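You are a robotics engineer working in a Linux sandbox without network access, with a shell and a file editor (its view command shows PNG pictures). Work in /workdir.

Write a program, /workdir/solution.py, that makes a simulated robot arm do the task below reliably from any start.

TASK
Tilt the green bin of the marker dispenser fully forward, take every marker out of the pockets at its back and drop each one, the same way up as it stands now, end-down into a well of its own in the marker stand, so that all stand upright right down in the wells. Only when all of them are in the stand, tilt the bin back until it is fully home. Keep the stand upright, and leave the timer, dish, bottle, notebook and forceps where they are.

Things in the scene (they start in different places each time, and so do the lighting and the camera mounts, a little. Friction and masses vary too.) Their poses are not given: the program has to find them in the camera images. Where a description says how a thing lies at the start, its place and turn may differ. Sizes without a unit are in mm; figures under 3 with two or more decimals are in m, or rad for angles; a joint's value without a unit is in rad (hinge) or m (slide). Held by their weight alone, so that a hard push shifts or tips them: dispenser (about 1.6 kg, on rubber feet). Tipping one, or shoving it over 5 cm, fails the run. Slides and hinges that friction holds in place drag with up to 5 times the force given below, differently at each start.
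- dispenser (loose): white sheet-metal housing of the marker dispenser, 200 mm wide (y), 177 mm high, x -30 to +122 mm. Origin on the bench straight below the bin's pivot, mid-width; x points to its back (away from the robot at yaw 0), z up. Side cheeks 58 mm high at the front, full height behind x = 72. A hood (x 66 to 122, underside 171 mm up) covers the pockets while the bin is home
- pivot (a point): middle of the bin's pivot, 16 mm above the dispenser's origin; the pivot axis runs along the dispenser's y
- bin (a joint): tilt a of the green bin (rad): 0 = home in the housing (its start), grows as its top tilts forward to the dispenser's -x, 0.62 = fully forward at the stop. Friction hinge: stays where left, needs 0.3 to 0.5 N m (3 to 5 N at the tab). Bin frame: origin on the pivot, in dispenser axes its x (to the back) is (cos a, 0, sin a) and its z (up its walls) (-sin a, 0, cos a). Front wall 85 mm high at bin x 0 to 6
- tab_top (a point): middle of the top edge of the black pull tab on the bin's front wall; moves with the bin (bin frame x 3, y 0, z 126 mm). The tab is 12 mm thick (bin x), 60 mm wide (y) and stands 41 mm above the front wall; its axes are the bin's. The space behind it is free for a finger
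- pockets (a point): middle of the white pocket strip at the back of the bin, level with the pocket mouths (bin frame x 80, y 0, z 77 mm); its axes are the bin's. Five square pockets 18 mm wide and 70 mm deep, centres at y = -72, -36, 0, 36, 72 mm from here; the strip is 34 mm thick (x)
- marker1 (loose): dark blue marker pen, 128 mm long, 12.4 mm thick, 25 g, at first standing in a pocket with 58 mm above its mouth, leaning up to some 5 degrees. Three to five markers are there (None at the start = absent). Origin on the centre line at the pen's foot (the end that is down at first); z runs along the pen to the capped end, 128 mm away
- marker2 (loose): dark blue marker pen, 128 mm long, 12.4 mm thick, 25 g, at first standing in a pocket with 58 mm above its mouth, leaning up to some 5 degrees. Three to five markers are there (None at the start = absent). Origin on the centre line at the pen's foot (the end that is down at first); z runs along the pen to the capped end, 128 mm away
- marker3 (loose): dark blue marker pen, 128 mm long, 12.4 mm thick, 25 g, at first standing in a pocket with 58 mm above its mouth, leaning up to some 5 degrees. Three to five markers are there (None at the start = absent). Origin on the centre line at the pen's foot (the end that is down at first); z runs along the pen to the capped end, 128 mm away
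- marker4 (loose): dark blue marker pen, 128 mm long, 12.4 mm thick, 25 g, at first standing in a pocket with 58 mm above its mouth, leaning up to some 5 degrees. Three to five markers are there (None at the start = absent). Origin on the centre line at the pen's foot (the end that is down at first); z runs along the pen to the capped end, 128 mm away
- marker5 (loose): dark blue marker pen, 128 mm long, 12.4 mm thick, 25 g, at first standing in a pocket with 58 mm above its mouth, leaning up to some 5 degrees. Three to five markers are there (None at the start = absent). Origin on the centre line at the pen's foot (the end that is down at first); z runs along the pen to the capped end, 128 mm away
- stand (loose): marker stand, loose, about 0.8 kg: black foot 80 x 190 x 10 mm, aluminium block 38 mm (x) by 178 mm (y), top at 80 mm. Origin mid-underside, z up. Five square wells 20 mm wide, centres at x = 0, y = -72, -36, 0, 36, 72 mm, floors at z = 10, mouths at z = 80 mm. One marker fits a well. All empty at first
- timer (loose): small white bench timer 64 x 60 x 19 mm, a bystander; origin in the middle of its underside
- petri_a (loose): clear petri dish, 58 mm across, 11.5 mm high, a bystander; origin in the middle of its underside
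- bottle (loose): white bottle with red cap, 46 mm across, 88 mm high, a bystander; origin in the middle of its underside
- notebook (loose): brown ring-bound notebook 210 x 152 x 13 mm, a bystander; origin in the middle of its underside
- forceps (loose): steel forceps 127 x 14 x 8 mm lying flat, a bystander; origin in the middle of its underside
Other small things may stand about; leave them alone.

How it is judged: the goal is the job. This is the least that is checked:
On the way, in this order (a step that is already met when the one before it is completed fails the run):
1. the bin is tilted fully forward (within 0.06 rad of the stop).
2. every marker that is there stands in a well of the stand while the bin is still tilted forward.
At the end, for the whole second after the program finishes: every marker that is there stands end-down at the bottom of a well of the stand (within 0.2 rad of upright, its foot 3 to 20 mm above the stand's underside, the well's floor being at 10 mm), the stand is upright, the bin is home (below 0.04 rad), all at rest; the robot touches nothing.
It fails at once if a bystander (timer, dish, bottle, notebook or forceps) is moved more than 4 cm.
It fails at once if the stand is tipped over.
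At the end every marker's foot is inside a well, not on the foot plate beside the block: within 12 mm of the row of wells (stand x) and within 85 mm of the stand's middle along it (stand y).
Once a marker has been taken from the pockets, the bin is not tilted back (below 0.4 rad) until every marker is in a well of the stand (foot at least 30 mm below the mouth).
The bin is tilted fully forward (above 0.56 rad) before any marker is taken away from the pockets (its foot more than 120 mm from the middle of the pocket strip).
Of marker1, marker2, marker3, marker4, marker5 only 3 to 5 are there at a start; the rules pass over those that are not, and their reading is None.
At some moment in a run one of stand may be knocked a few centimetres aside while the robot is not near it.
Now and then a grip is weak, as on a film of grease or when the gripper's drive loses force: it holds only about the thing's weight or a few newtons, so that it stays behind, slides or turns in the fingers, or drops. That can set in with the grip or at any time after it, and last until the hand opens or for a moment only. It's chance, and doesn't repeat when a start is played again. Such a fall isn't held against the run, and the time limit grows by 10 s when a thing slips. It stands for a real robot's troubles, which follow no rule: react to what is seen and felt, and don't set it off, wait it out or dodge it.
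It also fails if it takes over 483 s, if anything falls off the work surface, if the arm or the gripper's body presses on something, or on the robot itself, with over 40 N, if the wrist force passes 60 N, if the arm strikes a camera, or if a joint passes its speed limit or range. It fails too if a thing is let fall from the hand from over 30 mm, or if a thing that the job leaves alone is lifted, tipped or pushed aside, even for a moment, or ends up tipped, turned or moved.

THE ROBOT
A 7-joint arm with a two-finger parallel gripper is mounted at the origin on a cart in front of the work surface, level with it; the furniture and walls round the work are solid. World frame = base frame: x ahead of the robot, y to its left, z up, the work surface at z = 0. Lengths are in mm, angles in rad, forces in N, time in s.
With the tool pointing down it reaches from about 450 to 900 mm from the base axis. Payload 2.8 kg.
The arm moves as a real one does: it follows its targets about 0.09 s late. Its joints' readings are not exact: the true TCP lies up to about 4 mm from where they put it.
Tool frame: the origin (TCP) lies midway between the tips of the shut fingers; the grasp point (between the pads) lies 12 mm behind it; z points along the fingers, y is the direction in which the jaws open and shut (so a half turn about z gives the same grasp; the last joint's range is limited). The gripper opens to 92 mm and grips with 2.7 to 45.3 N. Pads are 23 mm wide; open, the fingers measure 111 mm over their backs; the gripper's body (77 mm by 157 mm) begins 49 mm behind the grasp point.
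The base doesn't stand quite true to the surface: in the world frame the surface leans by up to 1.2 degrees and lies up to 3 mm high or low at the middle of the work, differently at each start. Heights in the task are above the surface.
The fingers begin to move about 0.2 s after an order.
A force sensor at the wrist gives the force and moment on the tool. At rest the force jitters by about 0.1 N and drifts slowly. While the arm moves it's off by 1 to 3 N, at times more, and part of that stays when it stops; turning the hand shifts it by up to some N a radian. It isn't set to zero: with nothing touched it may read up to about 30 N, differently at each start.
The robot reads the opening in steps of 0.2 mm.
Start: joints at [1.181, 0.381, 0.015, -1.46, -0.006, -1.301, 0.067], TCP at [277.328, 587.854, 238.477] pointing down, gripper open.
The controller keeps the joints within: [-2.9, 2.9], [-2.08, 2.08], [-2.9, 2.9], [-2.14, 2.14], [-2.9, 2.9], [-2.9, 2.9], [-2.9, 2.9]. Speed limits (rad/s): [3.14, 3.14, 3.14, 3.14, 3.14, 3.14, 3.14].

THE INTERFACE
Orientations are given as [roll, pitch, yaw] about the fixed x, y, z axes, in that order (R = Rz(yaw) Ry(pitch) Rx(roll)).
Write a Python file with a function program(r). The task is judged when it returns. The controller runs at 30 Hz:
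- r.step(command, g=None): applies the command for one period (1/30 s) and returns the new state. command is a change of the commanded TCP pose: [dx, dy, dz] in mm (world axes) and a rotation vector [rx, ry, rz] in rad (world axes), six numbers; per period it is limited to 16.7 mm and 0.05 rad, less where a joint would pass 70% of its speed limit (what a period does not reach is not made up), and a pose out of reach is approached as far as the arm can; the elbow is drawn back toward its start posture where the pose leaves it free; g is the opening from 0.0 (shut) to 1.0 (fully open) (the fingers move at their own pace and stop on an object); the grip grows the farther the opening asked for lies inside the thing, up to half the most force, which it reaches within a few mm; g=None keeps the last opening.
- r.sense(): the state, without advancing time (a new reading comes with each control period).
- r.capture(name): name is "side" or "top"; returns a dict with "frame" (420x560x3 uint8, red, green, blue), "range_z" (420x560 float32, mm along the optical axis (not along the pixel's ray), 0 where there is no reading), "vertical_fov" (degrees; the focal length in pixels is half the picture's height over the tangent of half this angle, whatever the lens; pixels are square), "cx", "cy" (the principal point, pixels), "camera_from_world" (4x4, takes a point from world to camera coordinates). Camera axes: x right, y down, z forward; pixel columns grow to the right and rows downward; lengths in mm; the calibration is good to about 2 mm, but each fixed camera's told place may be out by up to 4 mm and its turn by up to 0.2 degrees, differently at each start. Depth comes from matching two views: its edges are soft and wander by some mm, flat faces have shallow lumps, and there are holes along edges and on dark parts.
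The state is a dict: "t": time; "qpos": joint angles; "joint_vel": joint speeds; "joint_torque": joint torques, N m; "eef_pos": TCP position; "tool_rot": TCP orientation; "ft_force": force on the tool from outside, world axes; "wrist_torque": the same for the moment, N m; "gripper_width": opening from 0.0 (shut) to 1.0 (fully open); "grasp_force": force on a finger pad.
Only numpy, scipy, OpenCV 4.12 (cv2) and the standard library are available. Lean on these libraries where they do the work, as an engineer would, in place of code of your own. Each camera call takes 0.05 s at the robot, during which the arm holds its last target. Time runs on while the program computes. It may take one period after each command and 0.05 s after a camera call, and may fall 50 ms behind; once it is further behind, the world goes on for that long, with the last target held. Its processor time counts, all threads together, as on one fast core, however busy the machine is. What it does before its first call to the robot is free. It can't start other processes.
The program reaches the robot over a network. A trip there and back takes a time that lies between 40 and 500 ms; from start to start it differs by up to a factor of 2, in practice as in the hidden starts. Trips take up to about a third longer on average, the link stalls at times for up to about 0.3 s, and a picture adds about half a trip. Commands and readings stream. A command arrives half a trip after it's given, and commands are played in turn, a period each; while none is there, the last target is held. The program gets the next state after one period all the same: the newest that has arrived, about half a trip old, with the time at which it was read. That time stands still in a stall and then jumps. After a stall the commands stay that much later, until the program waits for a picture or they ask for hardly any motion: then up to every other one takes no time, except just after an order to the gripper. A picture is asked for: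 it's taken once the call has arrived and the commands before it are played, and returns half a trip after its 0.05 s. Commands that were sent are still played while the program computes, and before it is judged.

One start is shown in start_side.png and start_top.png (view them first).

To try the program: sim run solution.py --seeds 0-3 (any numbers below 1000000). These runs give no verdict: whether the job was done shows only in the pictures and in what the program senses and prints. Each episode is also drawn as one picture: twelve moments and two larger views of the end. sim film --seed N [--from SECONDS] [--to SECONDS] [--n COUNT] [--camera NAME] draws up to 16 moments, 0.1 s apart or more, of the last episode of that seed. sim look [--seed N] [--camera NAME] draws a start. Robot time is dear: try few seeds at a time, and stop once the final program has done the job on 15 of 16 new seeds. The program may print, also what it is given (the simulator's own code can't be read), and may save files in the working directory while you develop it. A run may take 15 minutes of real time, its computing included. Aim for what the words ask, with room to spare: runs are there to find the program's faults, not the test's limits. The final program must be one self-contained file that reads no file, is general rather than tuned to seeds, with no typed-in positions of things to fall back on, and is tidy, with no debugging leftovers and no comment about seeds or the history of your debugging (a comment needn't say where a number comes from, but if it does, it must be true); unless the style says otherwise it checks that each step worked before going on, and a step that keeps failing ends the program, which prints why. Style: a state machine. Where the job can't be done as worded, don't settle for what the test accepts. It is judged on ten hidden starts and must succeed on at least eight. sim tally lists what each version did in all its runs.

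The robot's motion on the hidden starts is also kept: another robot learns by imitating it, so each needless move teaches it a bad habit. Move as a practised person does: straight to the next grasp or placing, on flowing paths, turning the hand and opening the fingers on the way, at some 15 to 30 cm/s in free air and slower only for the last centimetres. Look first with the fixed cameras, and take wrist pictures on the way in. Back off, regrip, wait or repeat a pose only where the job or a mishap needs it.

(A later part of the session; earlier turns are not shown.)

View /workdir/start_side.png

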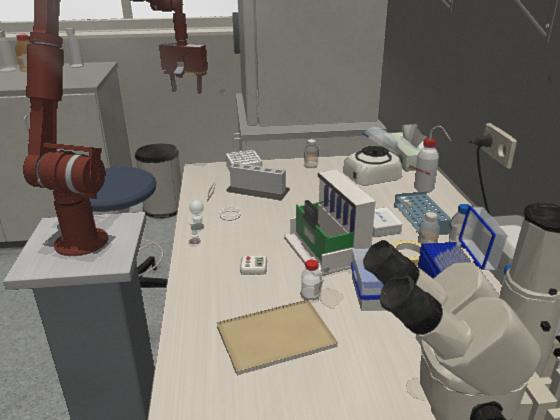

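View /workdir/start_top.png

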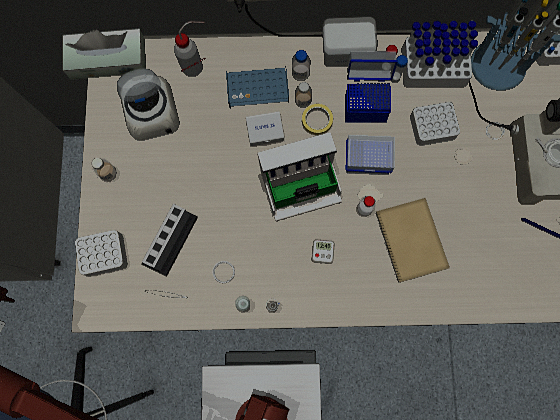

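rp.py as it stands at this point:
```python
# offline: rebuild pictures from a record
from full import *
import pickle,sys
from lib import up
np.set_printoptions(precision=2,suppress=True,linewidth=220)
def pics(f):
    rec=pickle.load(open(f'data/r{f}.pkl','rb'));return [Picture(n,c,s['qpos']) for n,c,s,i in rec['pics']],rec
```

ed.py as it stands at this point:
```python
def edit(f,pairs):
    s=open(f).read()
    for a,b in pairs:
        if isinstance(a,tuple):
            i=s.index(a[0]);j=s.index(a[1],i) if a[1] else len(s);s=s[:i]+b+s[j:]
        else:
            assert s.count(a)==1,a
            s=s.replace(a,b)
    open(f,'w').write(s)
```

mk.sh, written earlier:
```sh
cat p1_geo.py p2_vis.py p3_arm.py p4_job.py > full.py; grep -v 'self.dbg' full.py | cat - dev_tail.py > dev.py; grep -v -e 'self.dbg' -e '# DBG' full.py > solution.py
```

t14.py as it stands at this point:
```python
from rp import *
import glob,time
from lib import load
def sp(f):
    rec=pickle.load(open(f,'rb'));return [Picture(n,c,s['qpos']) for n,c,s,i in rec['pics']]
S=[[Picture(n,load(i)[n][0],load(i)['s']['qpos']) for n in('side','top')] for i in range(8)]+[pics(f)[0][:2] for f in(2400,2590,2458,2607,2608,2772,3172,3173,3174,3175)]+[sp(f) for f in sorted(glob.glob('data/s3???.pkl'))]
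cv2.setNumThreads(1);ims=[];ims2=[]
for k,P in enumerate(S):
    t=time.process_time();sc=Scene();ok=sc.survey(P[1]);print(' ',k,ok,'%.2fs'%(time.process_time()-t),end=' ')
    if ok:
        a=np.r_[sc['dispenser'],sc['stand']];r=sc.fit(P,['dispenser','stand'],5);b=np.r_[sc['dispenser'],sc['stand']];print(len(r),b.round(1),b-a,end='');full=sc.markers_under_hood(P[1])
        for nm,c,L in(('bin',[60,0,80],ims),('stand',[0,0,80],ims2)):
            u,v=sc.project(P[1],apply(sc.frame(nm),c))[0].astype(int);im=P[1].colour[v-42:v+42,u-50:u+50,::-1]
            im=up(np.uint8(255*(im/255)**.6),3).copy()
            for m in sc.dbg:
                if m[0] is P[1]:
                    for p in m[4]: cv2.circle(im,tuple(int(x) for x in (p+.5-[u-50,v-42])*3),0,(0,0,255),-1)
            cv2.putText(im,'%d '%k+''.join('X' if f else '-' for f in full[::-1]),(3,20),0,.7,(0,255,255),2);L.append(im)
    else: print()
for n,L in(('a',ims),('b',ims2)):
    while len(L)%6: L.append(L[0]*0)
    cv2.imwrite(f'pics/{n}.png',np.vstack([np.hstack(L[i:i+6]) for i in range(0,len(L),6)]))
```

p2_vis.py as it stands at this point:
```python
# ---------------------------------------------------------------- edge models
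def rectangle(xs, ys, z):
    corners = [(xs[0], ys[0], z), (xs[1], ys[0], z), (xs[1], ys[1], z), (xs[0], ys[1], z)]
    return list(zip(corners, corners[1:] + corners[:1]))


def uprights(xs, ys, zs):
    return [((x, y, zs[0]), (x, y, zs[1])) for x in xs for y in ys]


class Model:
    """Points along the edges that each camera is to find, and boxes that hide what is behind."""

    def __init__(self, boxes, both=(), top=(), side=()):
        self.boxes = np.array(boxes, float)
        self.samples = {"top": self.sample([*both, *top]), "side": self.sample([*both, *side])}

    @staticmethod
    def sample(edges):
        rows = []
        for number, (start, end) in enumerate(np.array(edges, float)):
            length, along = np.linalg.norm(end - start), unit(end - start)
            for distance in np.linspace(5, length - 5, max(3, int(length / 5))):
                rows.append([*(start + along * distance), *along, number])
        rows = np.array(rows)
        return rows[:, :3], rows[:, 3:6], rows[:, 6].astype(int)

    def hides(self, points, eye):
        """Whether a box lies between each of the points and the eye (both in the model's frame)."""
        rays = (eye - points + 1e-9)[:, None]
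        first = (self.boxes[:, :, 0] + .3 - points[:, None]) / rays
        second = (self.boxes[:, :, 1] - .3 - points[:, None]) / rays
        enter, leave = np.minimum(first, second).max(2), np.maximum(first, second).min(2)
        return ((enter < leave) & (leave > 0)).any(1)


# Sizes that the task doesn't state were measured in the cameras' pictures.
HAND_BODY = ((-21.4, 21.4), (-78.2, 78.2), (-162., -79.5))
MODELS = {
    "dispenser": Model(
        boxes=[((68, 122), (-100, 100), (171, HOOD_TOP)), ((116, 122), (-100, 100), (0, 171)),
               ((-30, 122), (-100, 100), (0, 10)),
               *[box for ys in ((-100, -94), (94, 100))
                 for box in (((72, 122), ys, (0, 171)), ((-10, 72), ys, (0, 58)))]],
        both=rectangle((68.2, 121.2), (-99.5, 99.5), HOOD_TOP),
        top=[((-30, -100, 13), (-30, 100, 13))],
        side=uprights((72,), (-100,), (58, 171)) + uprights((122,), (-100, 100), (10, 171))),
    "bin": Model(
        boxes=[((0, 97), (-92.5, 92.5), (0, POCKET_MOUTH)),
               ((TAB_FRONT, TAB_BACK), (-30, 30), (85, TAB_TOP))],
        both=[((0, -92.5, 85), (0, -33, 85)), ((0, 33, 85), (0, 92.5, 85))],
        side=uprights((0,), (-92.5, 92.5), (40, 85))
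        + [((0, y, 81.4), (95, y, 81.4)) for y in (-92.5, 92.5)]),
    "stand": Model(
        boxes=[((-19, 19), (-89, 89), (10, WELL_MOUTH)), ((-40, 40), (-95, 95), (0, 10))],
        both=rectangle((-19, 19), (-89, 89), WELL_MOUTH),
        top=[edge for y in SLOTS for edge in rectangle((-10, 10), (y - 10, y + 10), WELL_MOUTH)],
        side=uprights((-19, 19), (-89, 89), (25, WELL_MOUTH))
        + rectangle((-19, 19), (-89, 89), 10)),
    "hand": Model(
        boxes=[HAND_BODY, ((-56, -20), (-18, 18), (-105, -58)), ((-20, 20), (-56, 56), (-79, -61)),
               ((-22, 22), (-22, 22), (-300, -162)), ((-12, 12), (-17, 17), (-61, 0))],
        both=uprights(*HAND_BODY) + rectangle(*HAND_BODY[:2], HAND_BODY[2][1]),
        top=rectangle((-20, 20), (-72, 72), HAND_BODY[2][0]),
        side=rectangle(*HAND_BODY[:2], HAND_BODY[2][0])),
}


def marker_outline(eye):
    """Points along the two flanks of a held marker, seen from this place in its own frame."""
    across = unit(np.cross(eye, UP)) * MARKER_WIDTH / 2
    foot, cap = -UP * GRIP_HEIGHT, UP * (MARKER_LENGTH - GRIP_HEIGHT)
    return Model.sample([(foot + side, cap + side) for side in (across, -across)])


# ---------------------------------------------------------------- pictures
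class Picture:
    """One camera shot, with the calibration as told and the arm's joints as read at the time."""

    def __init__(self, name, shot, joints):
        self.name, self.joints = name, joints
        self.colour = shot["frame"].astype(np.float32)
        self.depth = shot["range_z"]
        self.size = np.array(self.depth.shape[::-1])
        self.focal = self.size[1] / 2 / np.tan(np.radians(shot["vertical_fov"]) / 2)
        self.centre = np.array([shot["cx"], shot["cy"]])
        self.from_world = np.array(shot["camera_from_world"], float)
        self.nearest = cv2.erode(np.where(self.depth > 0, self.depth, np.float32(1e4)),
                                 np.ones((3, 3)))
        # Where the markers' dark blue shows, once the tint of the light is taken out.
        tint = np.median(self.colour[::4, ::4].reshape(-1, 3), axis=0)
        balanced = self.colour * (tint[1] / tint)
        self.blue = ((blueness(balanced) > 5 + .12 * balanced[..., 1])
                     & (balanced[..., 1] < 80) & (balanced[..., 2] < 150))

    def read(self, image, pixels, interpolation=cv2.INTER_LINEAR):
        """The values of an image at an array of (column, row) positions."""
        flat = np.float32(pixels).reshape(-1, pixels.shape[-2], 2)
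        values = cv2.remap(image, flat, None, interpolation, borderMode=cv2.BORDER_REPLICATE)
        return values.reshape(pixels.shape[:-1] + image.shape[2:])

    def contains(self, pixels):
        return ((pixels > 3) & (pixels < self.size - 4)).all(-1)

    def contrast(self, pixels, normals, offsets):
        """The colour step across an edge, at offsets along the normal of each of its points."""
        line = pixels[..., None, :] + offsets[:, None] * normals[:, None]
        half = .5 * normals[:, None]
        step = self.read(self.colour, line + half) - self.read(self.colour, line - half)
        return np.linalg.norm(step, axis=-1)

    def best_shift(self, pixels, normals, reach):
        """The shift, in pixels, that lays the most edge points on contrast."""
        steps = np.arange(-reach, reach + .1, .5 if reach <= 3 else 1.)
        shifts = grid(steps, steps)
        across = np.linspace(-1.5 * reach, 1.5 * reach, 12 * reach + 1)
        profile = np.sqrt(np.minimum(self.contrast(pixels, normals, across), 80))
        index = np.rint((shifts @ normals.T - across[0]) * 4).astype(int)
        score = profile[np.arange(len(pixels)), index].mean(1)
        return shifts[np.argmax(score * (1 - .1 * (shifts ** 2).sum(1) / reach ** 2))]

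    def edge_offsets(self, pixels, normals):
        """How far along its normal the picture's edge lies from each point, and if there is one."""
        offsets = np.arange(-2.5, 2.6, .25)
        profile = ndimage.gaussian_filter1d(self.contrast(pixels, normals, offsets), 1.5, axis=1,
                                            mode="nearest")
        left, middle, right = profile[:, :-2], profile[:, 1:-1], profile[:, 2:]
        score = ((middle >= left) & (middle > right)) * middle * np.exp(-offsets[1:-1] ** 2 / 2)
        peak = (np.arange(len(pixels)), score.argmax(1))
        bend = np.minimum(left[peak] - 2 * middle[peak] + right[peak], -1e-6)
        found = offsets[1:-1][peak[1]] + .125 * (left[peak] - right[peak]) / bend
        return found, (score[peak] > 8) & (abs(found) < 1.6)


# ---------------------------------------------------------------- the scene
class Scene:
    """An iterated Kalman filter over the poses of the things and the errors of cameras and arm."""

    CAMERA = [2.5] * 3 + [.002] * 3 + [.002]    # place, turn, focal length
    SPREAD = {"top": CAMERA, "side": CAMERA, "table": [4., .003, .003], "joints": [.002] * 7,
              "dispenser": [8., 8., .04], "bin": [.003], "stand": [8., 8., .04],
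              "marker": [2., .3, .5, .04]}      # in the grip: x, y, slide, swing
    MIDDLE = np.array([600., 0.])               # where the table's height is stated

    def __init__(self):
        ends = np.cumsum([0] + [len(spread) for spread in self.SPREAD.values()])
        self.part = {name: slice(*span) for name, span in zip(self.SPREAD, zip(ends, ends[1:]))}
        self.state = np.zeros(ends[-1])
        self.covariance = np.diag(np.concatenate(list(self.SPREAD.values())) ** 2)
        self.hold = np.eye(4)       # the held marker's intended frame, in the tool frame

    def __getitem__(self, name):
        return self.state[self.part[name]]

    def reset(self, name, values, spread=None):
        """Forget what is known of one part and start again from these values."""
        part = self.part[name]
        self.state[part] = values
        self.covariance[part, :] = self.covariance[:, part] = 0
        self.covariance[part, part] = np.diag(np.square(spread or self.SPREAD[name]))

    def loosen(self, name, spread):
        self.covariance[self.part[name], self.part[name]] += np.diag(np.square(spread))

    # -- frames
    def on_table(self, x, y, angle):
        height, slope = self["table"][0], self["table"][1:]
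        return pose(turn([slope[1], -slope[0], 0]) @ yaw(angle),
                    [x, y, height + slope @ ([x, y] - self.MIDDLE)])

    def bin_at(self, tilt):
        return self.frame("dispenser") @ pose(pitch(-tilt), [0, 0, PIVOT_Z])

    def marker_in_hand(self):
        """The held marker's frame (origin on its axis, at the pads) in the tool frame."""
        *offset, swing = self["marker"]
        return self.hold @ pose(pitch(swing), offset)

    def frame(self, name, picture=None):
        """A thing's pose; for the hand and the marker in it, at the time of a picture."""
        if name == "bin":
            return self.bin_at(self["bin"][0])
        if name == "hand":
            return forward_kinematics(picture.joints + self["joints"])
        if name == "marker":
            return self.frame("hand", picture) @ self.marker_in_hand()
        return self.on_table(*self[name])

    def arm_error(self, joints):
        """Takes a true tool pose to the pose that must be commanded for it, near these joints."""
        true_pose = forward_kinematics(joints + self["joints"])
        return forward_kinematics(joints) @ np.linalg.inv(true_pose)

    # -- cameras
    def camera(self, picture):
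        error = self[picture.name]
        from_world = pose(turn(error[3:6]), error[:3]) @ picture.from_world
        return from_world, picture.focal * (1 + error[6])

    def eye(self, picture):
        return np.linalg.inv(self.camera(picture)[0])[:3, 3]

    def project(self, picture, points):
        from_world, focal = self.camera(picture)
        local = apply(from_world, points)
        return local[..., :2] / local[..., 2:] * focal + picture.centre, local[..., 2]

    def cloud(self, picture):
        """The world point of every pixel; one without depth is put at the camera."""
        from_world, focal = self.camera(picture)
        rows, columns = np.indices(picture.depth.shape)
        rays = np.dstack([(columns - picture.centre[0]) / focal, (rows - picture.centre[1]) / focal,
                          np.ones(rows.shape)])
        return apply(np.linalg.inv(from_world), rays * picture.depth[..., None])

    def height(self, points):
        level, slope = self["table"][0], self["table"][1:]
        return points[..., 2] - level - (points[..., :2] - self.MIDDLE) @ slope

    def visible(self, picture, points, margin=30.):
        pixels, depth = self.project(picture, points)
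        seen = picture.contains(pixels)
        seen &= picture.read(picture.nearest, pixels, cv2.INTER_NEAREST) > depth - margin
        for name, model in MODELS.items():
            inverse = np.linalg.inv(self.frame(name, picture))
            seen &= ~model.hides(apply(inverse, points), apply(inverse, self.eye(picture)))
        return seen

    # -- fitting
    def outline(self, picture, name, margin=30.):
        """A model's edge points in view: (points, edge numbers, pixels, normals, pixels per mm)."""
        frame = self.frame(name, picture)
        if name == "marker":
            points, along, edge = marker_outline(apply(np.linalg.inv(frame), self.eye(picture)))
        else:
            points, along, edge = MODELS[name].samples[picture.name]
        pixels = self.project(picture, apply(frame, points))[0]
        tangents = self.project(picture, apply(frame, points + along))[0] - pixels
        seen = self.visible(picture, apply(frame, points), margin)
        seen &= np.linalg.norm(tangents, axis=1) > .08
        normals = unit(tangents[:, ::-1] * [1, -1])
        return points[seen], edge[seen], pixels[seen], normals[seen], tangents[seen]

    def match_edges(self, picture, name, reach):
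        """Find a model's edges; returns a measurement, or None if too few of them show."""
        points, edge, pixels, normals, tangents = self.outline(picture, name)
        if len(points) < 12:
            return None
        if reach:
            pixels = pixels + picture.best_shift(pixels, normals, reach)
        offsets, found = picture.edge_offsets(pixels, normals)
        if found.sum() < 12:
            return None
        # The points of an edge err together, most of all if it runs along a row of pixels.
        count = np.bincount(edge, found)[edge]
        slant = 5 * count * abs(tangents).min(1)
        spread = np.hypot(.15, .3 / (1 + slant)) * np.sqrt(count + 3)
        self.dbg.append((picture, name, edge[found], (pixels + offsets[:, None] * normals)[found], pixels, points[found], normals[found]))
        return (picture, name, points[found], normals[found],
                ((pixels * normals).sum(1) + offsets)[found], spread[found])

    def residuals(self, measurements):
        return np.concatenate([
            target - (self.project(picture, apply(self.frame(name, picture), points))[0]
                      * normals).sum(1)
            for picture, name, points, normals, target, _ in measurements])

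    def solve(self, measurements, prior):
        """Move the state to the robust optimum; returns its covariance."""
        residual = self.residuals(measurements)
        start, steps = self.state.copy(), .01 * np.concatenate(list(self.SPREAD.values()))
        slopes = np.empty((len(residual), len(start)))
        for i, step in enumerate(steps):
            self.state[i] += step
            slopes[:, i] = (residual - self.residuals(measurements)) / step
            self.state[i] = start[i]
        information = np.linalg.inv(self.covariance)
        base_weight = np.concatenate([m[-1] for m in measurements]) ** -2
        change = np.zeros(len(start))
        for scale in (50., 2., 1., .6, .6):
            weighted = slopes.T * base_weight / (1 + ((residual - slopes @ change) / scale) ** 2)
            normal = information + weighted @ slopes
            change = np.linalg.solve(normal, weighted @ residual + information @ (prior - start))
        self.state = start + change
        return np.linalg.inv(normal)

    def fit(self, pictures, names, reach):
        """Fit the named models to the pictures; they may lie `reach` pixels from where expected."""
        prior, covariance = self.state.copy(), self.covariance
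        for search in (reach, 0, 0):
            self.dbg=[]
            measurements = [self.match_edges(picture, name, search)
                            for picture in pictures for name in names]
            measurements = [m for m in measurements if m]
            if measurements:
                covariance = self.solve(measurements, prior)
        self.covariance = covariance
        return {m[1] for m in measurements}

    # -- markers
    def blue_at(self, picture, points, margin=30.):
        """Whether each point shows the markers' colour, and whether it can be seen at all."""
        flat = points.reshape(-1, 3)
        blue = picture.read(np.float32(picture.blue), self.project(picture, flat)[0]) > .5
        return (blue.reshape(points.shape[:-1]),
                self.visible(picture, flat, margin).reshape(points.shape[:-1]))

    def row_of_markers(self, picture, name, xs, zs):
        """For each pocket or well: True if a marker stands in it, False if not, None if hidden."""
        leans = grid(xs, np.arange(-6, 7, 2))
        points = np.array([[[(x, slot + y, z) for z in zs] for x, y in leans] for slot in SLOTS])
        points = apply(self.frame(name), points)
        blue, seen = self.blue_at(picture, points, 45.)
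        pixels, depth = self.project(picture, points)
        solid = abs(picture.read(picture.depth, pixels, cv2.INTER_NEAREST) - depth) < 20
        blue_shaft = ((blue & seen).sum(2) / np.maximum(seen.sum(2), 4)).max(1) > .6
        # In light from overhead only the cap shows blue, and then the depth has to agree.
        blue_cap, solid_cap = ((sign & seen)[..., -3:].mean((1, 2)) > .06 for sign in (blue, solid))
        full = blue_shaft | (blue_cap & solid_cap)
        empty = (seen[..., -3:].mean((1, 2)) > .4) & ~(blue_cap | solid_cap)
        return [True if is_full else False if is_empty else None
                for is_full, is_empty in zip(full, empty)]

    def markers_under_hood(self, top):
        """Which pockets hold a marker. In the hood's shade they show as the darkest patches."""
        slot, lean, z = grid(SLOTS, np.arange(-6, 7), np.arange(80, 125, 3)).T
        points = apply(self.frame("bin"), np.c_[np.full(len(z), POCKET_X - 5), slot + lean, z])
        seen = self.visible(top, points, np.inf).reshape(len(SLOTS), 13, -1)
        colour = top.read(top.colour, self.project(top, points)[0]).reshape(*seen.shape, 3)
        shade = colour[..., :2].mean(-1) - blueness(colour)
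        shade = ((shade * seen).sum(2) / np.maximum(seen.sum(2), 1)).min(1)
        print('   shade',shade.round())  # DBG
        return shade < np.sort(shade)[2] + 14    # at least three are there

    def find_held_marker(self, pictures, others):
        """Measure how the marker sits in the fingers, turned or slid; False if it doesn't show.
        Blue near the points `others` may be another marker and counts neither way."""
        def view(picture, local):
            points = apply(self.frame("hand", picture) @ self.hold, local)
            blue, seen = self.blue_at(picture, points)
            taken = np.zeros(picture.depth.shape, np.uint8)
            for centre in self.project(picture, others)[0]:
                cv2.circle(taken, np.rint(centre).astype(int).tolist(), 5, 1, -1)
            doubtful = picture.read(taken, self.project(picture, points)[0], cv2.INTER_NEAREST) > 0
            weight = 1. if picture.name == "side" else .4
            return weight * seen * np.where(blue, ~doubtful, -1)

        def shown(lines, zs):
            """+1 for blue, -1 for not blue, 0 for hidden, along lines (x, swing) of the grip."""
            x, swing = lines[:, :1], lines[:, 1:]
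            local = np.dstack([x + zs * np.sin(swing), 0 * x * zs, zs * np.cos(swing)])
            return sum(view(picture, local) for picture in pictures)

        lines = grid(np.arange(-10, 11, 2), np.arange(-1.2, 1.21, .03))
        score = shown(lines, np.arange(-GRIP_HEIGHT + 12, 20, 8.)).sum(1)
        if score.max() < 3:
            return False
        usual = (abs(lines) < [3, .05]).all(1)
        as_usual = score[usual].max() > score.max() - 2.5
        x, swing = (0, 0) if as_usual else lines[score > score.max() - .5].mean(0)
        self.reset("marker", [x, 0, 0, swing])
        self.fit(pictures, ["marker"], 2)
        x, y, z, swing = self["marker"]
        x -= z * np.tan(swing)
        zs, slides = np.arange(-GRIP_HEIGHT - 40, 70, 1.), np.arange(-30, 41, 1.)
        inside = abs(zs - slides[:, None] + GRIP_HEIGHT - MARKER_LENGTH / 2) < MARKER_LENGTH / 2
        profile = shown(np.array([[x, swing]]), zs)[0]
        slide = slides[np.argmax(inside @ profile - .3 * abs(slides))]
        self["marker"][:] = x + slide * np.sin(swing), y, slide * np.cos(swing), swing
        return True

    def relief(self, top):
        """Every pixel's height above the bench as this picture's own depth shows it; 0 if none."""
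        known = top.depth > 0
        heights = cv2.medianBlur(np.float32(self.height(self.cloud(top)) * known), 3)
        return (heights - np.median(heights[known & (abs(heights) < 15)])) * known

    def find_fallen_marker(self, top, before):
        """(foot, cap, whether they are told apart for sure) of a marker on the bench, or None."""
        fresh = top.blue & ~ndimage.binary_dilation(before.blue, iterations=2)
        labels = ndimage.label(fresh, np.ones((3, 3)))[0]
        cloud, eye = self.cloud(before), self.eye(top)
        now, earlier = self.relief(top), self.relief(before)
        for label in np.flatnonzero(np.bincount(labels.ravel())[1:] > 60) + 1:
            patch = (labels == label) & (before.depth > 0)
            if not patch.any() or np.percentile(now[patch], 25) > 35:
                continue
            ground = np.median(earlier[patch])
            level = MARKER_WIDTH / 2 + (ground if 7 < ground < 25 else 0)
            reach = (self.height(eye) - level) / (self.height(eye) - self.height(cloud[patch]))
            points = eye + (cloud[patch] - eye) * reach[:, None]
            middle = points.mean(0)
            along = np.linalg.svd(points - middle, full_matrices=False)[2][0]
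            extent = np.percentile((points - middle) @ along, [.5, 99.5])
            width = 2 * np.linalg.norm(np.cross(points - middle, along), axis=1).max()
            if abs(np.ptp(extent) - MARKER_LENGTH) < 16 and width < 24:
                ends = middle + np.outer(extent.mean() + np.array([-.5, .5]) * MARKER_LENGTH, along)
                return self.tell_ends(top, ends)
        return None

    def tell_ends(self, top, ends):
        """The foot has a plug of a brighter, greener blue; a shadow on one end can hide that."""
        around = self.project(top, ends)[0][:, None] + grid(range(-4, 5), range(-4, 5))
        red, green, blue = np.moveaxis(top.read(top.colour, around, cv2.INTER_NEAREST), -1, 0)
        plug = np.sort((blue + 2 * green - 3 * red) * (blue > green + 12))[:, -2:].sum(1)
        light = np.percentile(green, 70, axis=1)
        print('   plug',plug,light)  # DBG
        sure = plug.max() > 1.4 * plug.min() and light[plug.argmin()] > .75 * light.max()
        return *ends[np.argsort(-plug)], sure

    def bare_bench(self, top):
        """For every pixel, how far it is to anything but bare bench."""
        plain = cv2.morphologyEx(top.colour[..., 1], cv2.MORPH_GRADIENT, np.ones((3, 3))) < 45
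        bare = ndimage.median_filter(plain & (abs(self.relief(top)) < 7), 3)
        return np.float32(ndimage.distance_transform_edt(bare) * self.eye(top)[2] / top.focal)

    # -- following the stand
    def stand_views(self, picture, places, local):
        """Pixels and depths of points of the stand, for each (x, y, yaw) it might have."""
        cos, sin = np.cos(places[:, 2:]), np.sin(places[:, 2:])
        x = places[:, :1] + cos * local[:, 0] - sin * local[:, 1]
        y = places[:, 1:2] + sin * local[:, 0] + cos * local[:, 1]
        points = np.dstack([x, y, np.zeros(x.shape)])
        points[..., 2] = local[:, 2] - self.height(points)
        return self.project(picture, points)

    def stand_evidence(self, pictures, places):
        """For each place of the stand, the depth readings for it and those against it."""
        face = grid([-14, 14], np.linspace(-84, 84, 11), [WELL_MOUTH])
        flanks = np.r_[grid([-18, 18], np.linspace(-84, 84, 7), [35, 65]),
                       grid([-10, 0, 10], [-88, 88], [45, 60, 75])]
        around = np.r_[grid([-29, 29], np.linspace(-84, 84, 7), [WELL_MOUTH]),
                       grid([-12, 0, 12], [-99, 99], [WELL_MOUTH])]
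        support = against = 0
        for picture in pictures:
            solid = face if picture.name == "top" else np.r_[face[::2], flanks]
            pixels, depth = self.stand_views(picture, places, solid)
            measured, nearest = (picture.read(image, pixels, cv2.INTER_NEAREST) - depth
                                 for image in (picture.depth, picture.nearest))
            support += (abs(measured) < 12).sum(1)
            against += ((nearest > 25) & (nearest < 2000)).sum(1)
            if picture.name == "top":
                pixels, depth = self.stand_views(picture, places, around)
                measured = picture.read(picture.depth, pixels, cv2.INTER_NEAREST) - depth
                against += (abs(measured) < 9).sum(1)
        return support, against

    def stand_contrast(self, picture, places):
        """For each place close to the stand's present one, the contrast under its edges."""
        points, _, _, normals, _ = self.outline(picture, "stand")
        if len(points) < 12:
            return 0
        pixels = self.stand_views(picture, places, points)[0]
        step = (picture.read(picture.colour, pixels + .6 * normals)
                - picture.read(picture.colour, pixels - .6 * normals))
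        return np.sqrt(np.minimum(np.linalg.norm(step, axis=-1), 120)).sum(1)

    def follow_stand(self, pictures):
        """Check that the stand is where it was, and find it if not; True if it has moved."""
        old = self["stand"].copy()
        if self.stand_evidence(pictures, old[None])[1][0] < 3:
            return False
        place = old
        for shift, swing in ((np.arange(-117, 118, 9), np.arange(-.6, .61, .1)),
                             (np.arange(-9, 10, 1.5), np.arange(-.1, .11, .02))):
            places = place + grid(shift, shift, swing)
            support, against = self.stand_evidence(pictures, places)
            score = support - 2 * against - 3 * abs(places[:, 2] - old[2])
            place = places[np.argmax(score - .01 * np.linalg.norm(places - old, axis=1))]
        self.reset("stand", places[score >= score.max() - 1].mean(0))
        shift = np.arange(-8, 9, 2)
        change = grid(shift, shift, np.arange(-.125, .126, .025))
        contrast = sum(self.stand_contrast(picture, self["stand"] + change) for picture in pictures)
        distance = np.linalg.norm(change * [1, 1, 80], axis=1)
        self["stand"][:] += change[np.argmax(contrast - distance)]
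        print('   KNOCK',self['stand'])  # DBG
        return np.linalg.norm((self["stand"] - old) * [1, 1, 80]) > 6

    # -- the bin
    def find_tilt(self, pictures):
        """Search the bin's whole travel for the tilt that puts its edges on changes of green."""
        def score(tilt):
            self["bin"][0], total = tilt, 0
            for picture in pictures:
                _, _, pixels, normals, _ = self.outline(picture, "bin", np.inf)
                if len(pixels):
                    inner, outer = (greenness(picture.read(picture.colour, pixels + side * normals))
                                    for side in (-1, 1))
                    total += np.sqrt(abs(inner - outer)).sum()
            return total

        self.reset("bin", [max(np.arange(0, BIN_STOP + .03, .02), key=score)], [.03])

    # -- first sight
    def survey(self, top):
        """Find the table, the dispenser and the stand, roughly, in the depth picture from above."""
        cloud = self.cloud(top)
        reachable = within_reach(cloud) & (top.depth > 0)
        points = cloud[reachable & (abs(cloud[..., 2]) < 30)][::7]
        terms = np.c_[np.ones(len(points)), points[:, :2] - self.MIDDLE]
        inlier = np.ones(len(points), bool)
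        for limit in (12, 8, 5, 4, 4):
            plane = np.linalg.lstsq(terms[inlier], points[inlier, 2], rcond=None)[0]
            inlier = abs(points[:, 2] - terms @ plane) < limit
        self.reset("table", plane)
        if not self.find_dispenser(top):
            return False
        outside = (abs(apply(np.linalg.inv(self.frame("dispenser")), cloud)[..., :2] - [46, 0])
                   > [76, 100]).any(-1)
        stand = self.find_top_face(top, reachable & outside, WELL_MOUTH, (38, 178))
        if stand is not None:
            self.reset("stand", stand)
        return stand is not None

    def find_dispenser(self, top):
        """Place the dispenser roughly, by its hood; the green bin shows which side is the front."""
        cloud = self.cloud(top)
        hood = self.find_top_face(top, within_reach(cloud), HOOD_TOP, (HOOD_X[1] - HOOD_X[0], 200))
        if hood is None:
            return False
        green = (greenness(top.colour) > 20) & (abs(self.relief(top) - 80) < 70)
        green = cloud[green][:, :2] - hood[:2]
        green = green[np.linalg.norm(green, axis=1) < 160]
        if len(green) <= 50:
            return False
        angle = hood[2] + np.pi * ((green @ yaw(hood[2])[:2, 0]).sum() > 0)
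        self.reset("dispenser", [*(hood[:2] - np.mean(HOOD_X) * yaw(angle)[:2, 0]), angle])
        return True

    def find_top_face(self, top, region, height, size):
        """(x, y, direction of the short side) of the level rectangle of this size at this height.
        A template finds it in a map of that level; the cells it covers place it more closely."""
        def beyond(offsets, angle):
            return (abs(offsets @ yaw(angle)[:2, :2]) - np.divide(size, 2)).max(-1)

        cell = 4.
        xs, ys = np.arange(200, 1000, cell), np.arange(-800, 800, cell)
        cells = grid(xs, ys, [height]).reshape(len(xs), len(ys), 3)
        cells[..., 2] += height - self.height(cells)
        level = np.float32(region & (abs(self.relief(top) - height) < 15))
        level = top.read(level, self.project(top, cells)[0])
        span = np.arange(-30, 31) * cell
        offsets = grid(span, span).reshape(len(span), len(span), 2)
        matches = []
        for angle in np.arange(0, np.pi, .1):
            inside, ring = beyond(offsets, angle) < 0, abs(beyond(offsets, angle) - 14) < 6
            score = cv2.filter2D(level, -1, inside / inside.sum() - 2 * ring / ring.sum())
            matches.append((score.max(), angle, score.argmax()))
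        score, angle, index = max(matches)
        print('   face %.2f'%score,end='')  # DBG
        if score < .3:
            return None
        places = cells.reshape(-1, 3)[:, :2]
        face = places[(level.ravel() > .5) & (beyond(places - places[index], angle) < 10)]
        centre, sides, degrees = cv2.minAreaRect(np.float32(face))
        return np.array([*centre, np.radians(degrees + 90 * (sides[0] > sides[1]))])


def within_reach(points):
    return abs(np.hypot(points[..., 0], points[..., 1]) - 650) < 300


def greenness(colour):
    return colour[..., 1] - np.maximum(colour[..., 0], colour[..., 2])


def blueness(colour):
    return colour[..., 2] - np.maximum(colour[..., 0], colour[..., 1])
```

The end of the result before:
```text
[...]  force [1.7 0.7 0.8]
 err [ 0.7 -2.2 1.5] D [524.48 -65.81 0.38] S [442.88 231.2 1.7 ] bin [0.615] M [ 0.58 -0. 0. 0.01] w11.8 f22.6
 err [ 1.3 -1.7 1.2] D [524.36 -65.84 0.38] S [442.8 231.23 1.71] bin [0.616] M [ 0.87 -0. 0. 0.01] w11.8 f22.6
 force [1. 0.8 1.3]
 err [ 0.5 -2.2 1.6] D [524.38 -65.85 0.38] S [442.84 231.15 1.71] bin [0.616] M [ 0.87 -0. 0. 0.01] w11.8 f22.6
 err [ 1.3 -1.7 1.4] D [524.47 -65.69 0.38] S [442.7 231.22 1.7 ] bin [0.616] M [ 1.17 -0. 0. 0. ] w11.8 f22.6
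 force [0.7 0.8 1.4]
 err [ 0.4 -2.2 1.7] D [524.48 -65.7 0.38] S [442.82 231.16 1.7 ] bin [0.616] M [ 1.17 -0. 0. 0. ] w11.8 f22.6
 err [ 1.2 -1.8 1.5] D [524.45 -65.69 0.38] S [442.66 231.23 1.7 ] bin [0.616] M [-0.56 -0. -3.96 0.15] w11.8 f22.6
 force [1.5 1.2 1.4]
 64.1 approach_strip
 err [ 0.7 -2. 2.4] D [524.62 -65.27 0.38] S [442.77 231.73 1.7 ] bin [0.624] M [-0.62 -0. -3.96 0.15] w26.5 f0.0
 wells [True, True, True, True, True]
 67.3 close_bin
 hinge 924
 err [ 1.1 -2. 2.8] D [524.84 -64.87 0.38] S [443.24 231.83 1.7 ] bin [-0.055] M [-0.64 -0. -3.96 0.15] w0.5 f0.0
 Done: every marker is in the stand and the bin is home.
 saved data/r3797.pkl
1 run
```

```bash
cd /workdir && sim tally | tail -2; cat > t21.py <<'E'
from rp import *
P,rec=pics(3797)
a=[P[1],P[-1]]
cv2.imwrite('pics/a.png',np.hstack([up(p.colour[130:330,90:330,::-1].astype('uint8'),3) for p in a]))
E
python3 t21.py
```

View /workdir/pics/a.png

```text
version 19, solution.py as it stands: 4 runs, on seeds 200-203; peak wrist force 46 N, highest fall 1 mm, largest shift of a thing to be left alone 54 mm
version 20, dev.py: 1 runs, on seeds 202; peak wrist force 34 N, highest fall 2 mm, largest shift of a thing to be left alone 54 mm
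```

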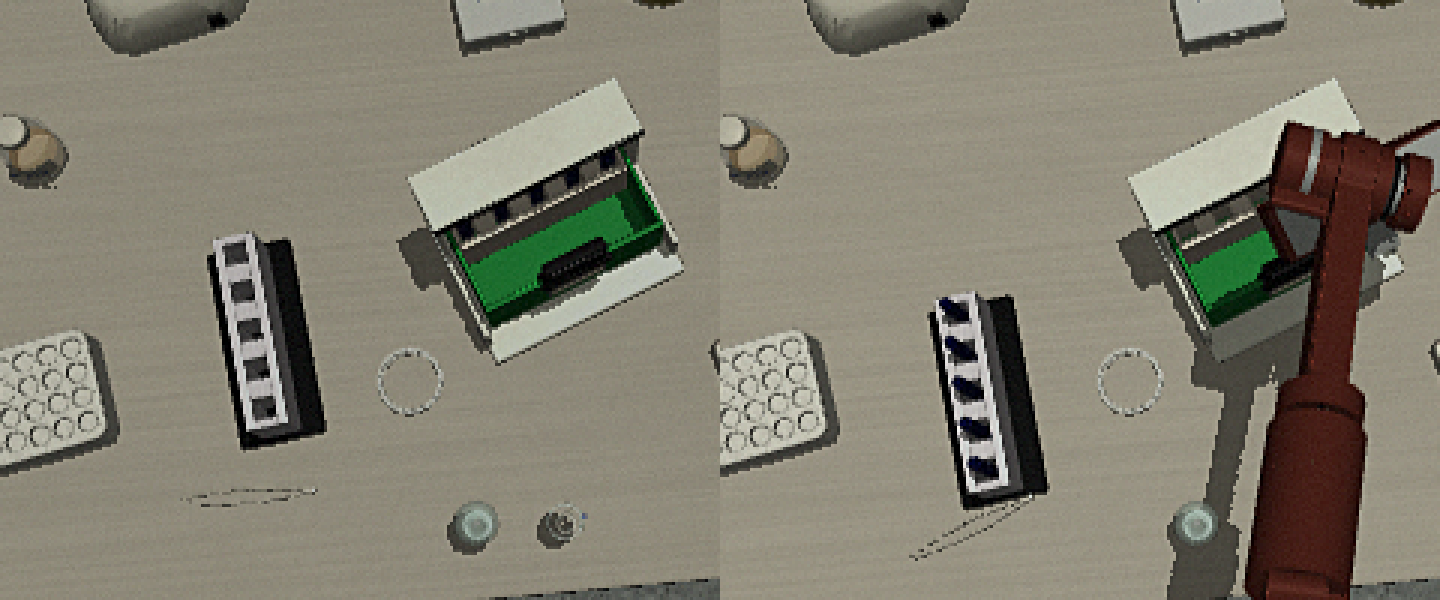

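```bash
cd /workdir && cat > t22.py <<'E'
from rp import *
import io,contextlib
ims=[]
for f in map(int,sys.argv[1:]):
    P,rec=pics(f);sc=Scene();out=[]
    with contextlib.redirect_stdout(io.StringIO()):
      sc.survey(P[1]);sc.fit(P[:2],['dispenser','stand'],5);sc.fit(P[2:4],['dispenser','hand'],5)
      for i in range(4,len(P)-1):
        pair=P[i+1].name=='top' and rec['pics'][i+1][2]['t']-rec['pics'][i][2]['t']<1.1
        if P[i].name=='side' and pair:
            sc.follow_stand(P[i:i+2]);sc.loosen('stand',[1,1,.007]);sc.fit(P[i:i+2],['stand'],3)
            out.append('A%d/%d'%tuple(np.ravel(sc.stand_evidence(P[i:i+1],sc['stand'][None]))))
        elif P[i].name=='side':
            s,a=np.ravel(sc.stand_evidence(P[i:i+1],sc['stand'][None]));out.append('R%d/%d'%(s,a))
            if a>=2:
                u,v=sc.project(P[i],apply(sc.frame('stand'),[0,0,50]))[0].astype(int);d=P[i].depth[v-40:v+40,u-50:u+50];z=sc.project(P[i],apply(sc.frame('stand'),[0,0,50]))[1]
                im=np.hstack([up(P[i].colour[v-40:v+40,u-50:u+50,::-1].astype('uint8'),5),up(cv2.applyColorMap(np.uint8(np.clip((d-z)*.8+100,0,255)),cv2.COLORMAP_JET),5)])
                loc=np.r_[grid([-14, 14], np.linspace(-84, 84, 11), [WELL_MOUTH])[::2],grid([-18, 18], np.linspace(-84, 84, 7), [35, 65]),grid([-10, 0, 10], [-88, 88], [45, 60, 75])]
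                px,dd=sc.stand_views(P[i],sc['stand'][None],loc);n=P[i].read(P[i].nearest,px,cv2.INTER_NEAREST)-dd
                for p in px[(n>25)&(n<2000)]:
                    for o in(0,500): cv2.circle(im,tuple(int(x) for x in (p+.5-[u-50,v-40])*5+[o,0]),4,(255,0,255),-1)
                ims.append(im)
    print(f,*out)
if ims: cv2.imwrite('pics/a.png',np.vstack(ims[:4]))
E
python3 t22.py 3172 3173 3174 3797
cat > t23.py <<'E'
from rp import *
import io,contextlib,glob,os
ims=[]
fs=[int(f[6:-4]) for f in sorted(glob.glob('data/r*.pkl'),key=os.path.getmtime)[-34:]]
for f in fs:
    P,rec=pics(f);sc=Scene()
    if len(P)<12 or rec['pics'][-1][2]['gripper_width']>.05 or P[-2].name!='side': continue
    with contextlib.redirect_stdout(io.StringIO()):
        sc.survey(P[1]);sc.fit(P[:2],['dispenser','stand'],5);sc.fit(P[2:4],['dispenser','hand'],5)
        sc.loosen("dispenser", [5., 5., .03]);sc.fit(P[-2:], ["dispenser", "hand"], 7);sc.find_tilt(P[-2:]);t0=sc['bin'][0];r=sc.fit(P[-2:], ["bin"], 0)
    print(f,'%.3f %.3f sd %.3f'%(t0,sc['bin'][0],sc.covariance[sc.part['bin'],sc.part['bin']][0,0]**.5),[(m[0].name,np.bincount(m[2]).tolist()) for m in sc.dbg])
    if f==3797:
      for p in P[-2:]:
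        u,v=sc.project(p,apply(sc.frame('bin'),[30,0,70]))[0].astype(int);im=up(p.colour[v-50:v+50,u-55:u+55,::-1].astype('uint8'),8).copy()
        for m in sc.dbg:
            if m[0] is p:
                for q in m[3]: cv2.circle(im,tuple(int(x) for x in (q+.5-[u-55,v-50])*8),2,(0,0,255),-1)
        sc['bin'][0],t=0,sc['bin'][0]
        for q in sc.outline(p,'bin')[2]: cv2.circle(im,tuple(int(x) for x in (q+.5-[u-55,v-50])*8),2,(0,255,255),-1)
        sc['bin'][0]=t;ims.append(im)
cv2.imwrite('pics/b.png',np.hstack(ims))
E
python3 t23.py
```

View /workdir/pics/a.png

View /workdir/pics/b.png

```text
3172 A29/0 A32/0 R31/0 A26/0 R29/0 A28/0 R34/0 A33/0 A30/0
3173 A24/0 A28/0 R28/0 A27/0 R25/0 A32/0 R30/0 A32/0
3174 A33/0 A33/0 R30/0 A35/0 R34/0 A34/0 R30/0 A33/0 R31/0 A32/0 R29/0 A33/0 A29/0
3797 A17/1 A18/2 R17/2 A25/1 R25/1 A29/1 R26/1 A25/1 R27/1 A29/1 R29/1 A25/0 A30/1
1706 0.000 -0.008 sd 0.005 [('side', [10, 6, 9, 1, 14, 4])]
1708 0.000 -0.027 sd 0.006 [('side', [11, 4, 9, 1, 14, 13])]
1839 0.000 -0.004 sd 0.006 [('side', [9, 1, 9, 1, 12, 9])]
1843 0.000 -0.004 sd 0.007 [('side', [4, 9, 0, 9, 15, 12])]
1844 0.000 -0.002 sd 0.004 [('side', [11, 3, 9, 1, 13, 5]), ('top', [11, 6])]
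1875 0.000 -0.007 sd 0.005 [('side', [11, 3, 9, 3, 15, 13]), ('top', [11, 2])]
1883 0.020 0.006 sd 0.009 [('side', [6, 3, 2, 9, 15, 10])]
2166 0.000 0.007 sd 0.009 [('side', [5, 5, 0, 1, 15, 12])]
2400 0.000 -0.002 sd 0.006 [('side', [10, 3, 9, 1, 11, 6])]
2458 0.000 0.007 sd 0.006 [('side', [10, 0, 9, 0, 8, 13]), ('top', [2, 11])]
2772 0.000 -0.007 sd 0.007 [('side', [11, 5, 9, 1, 10, 3])]
2771 0.000 0.003 sd 0.006 [('side', [11, 6, 9, 8, 14, 14])]
2770 0.000 0.002 sd 0.007 [('side', [10, 0, 4, 0, 15, 13])]
2841 0.000 0.002 sd 0.006 [('side', [11, 8, 9, 7, 14, 14])]
2843 0.000 -0.003 sd 0.007 [('side', [10, 0, 9, 0, 13, 7])]
3172 0.000 0.004 sd 0.006 [('side', [11, 7, 9, 5, 15, 13])]
3174 0.000 0.005 sd 0.007 [('side', [11, 0, 9, 0, 12, 8])]
3797 0.000 -0.051 sd 0.006 [('side', [9, 5, 2, 9, 15, 14])]
```

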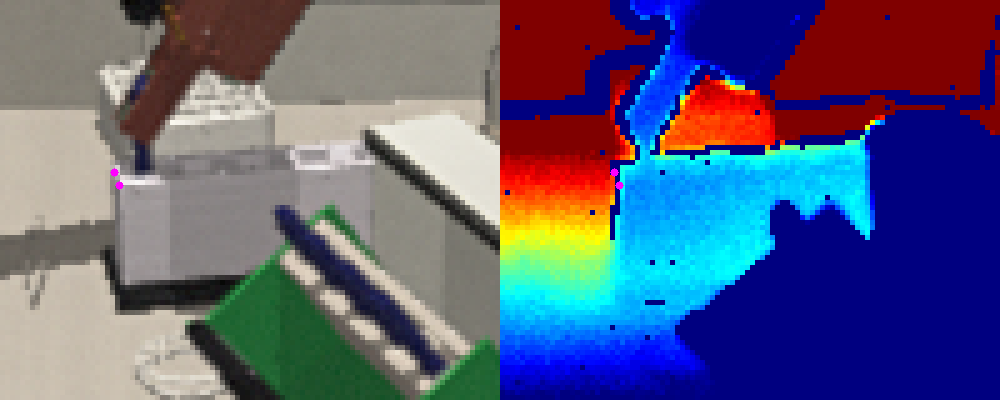

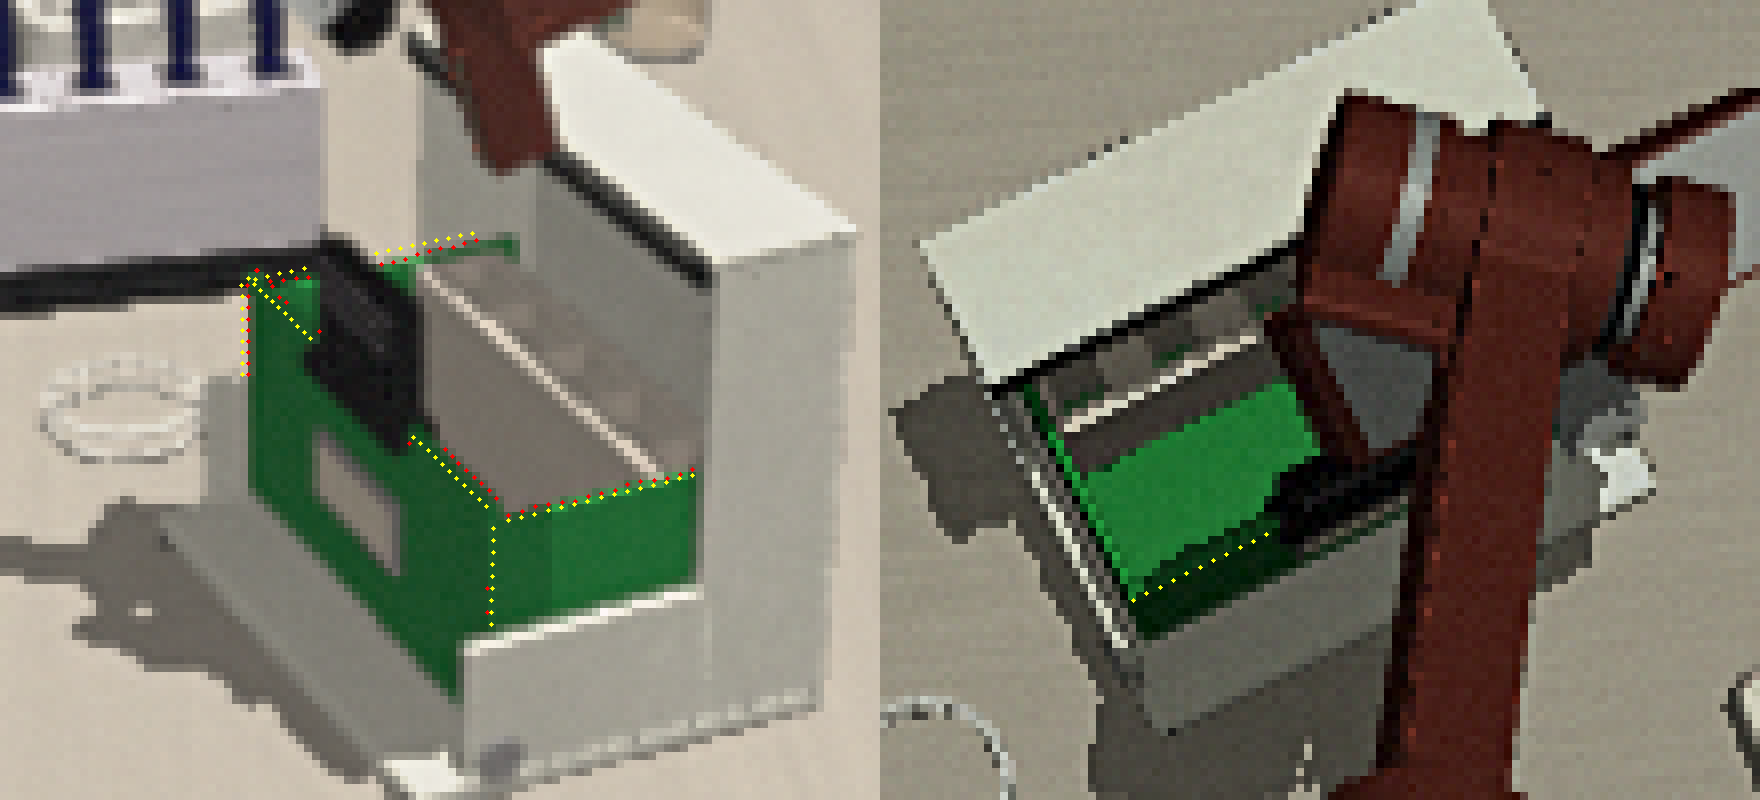

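```bash
cd /workdir && sed -i 's/\[-88, 88\], \[45/[-85, 85], [45/' p2_vis.py && sh mk.sh && cat > t24.py <<'E'
exec(open('t14.py').read().split('cv2.setNum')[0])
import io,contextlib,os,copy
cases=[]
with contextlib.redirect_stdout(io.StringIO()):
  for P in S:
    sc=Scene();sc.survey(P[1]);sc.fit(P,['dispenser','stand'],5);sc.dbg=None;cases.append(('start',0,sc,P))
  for f in [int(f[6:-4]) for f in sorted(glob.glob('data/r*.pkl'),key=os.path.getmtime)[-34:]]:
    P,rec=pics(f);sc=Scene()
    if len(P)<12: continue
    sc.survey(P[1]);sc.fit(P[:2],['dispenser','stand'],5);sc.fit(P[2:4],['dispenser','hand'],5)
    L=[('open',P[4:6])]
    if rec['pics'][-1][2]['gripper_width']<.05 and P[-2].name=='side': L+=[('open2',P[-4:-2]),('home',P[-2:])]
    for n,Q in L:
        sc.loosen("dispenser", [5., 5., .03]);sc.fit(Q, ["dispenser", "hand"], 7);sc.dbg=None;cases.append((n,f,copy.deepcopy(sc),Q))
pickle.dump(cases,open('data/cases.pk','wb'))
E
python3 t24.py; cat > t25.py <<'E'
from rp import *
cases=pickle.load(open('data/cases.pk','rb'))
def G(c): return np.clip(greenness(c)/(.3*c[...,1]+8),0,1)
# profile of each edge at known tilts
E={'outer top':(np.r_[grid([0],np.arange(-88,-34,5),[85]),grid([0],np.arange(36,90,5),[85])],[-1,0,0]),
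'inner top':(np.r_[grid([6],np.arange(-80,-34,5),[85]),grid([6],np.arange(36,82,5),[85])],[1,0,0]),
'up near':(grid([0],[-92.5],np.arange(50,84,4)),[-1,0,0]),'up far':(grid([0],[92.5],np.arange(50,84,4)),[-1,0,0]),
'wall near':(grid(np.arange(12,70,4),[-88],[80]),[0,0,1]),'wall far':(grid(np.arange(12,70,4),[92.5],[80]),[0,0,1])}
for kind,t in(('start',0),('open',.62)):
  for cam in(0,1):
    for n,(p,o) in E.items():
        r=[]
        for k,f,sc,P in cases:
            if k!=kind: continue
            sc['bin'][0]=t;F=sc.frame('bin');pic=P[cam];s=sc.visible(pic,apply(F,p),np.inf)
            if s.sum()<5: continue
            d=np.arange(-8,8.1,.25);g=G(pic.read(pic.colour,sc.project(pic,apply(F,p[s]+d[:,None,None]*np.array(o)))[0])).mean(1)
            st=np.maximum(g[:-4]-g[4:],0)
            if g[16]-g[-17]>.5: r.append((st*d[2:-2]).sum()/st.sum())
        if r: print(kind,cam,n,len(r),'%.1f +- %.1f'%(np.median(r),np.std(r)))
E
python3 t25.py
```

```text
start 0 outer top 23 0.8 +- 0.8
start 0 inner top 5 2.4 +- 0.2
start 0 up near 22 -1.6 +- 1.6
start 0 up far 14 -1.7 +- 0.8
start 0 wall near 15 2.0 +- 0.7
start 0 wall far 38 -1.8 +- 0.8
start 1 outer top 5 0.9 +- 0.2
start 1 up far 6 -2.7 +- 0.3
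open 0 outer top 25 -0.3 +- 0.5
open 0 up near 19 -1.6 +- 1.1
open 0 wall far 16 -1.6 +- 0.9
open 1 outer top 25 -0.5 +- 0.4
```

```bash
cd /workdir && python3 - <<'E'
from ed import edit
edit('p2_vis.py',[
(("    def find_tilt(self, pictures):","    # -- first sight"),
'''    def find_tilt(self, pictures):
        """Search the bin's whole travel for the tilt that puts its rim where the green ends."""
        def score(tilt):
            self["bin"][0], total = tilt, 0
            frame = self.frame("bin")
            for picture in pictures:
                sides = apply(frame, [BIN_RIM + BIN_INWARD * 2.5, BIN_RIM - BIN_INWARD * 2.5])
                colour = picture.read(picture.colour, self.project(picture, sides)[0])
                inner, outer = np.clip(greenness(colour) / (.3 * colour[..., 1] + 8), 0, 1)
                seen = self.visible(picture, apply(frame, BIN_RIM), np.inf)
                total += np.maximum(inner - outer, 0) @ seen
            return total

        rough = max(np.arange(-.02, BIN_STOP + .03, .03), key=score)
        tilts = rough + np.linspace(-.045, .045, 13)
        scores = np.array([score(tilt) for tilt in tilts])
        weights = np.maximum(scores - .85 * scores.max(), 0) + 1e-9
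        self.reset("bin", [np.clip(np.average(tilts, weights=weights), LO, HI)])

'''),
("def marker_outline(eye):",'''def bin_rim():
    """Points on the bin's green outline, each with the direction that leads into the green."""
    beside_tab = np.r_[np.arange(-80, -34, 5), np.arange(35, 81, 5)]
    lines = [(grid([-.8], beside_tab, [85]), [1, 0, 0]), (grid([8.4], beside_tab, [85]), [-1, 0, 0]),
             (grid([1.7], [-92.5, 92.5], np.arange(50, 84, 4)), [1, 0, 0]),
             (grid(np.arange(12, 70, 4), [-88], [82]), -UP),
             (grid(np.arange(12, 70, 4), [92.5], [78.2]), -UP)]
    return (np.concatenate([points for points, _ in lines]),
            np.concatenate([np.tile(inward, (len(points), 1)) for points, inward in lines]))


BIN_RIM, BIN_INWARD = bin_rim()
LO,HI=-1,1


def marker_outline(eye):'''),
])
E
sh mk.sh; cat > t26.py <<'E'
from rp import *
import time
np.set_printoptions(precision=3)
cases=pickle.load(open('data/cases.pk','rb'));R={};t=time.process_time()
for k,f,sc,P in cases:
    sc.find_tilt(P);R.setdefault(k,[]).append(sc['bin'][0])
print((time.process_time()-t)/len(cases))
for k,v in R.items(): print(k,'%.3f +- %.3f'%(np.mean(v),np.std(v)),np.array(v))
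E
python3 t26.py
```

```text
0.058928264194174754
start 0.051 +- 0.093 [ 0.001  0.184 -0.001  0.175 -0.001  0.017  0.016  0.013  0.004  0.003  0.002  0.005  0.173  0.001  0.195  0.009  0.01   0.001 -0.011  0.006  0.004  0.22   0.012  0.245  0.032  0.011 -0.001 -0.002  0.184  0.003 -0.006
  0.004  0.005 -0.001  0.004  0.011  0.009  0.377  0.003  0.003  0.005  0.237]
open 0.609 +- 0.005 [0.609 0.615 0.605 0.601 0.612 0.603 0.608 0.611 0.615 0.602 0.614 0.602 0.601 0.615 0.604 0.608 0.609 0.612 0.608 0.61  0.603 0.611 0.607 0.612 0.616]
open2 0.608 +- 0.006 [0.609 0.615 0.603 0.61  0.605 0.611 0.613 0.609 0.599 0.603 0.61  0.609 0.616 0.61  0.601 0.613 0.594 0.619]
home 0.003 +- 0.008 [-0.006  0.012 -0.002 -0.004 -0.001  0.016  0.009 -0.006 -0.    -0.007 -0.004  0.003  0.013  0.003 -0.005  0.009  0.012  0.02 ]
```

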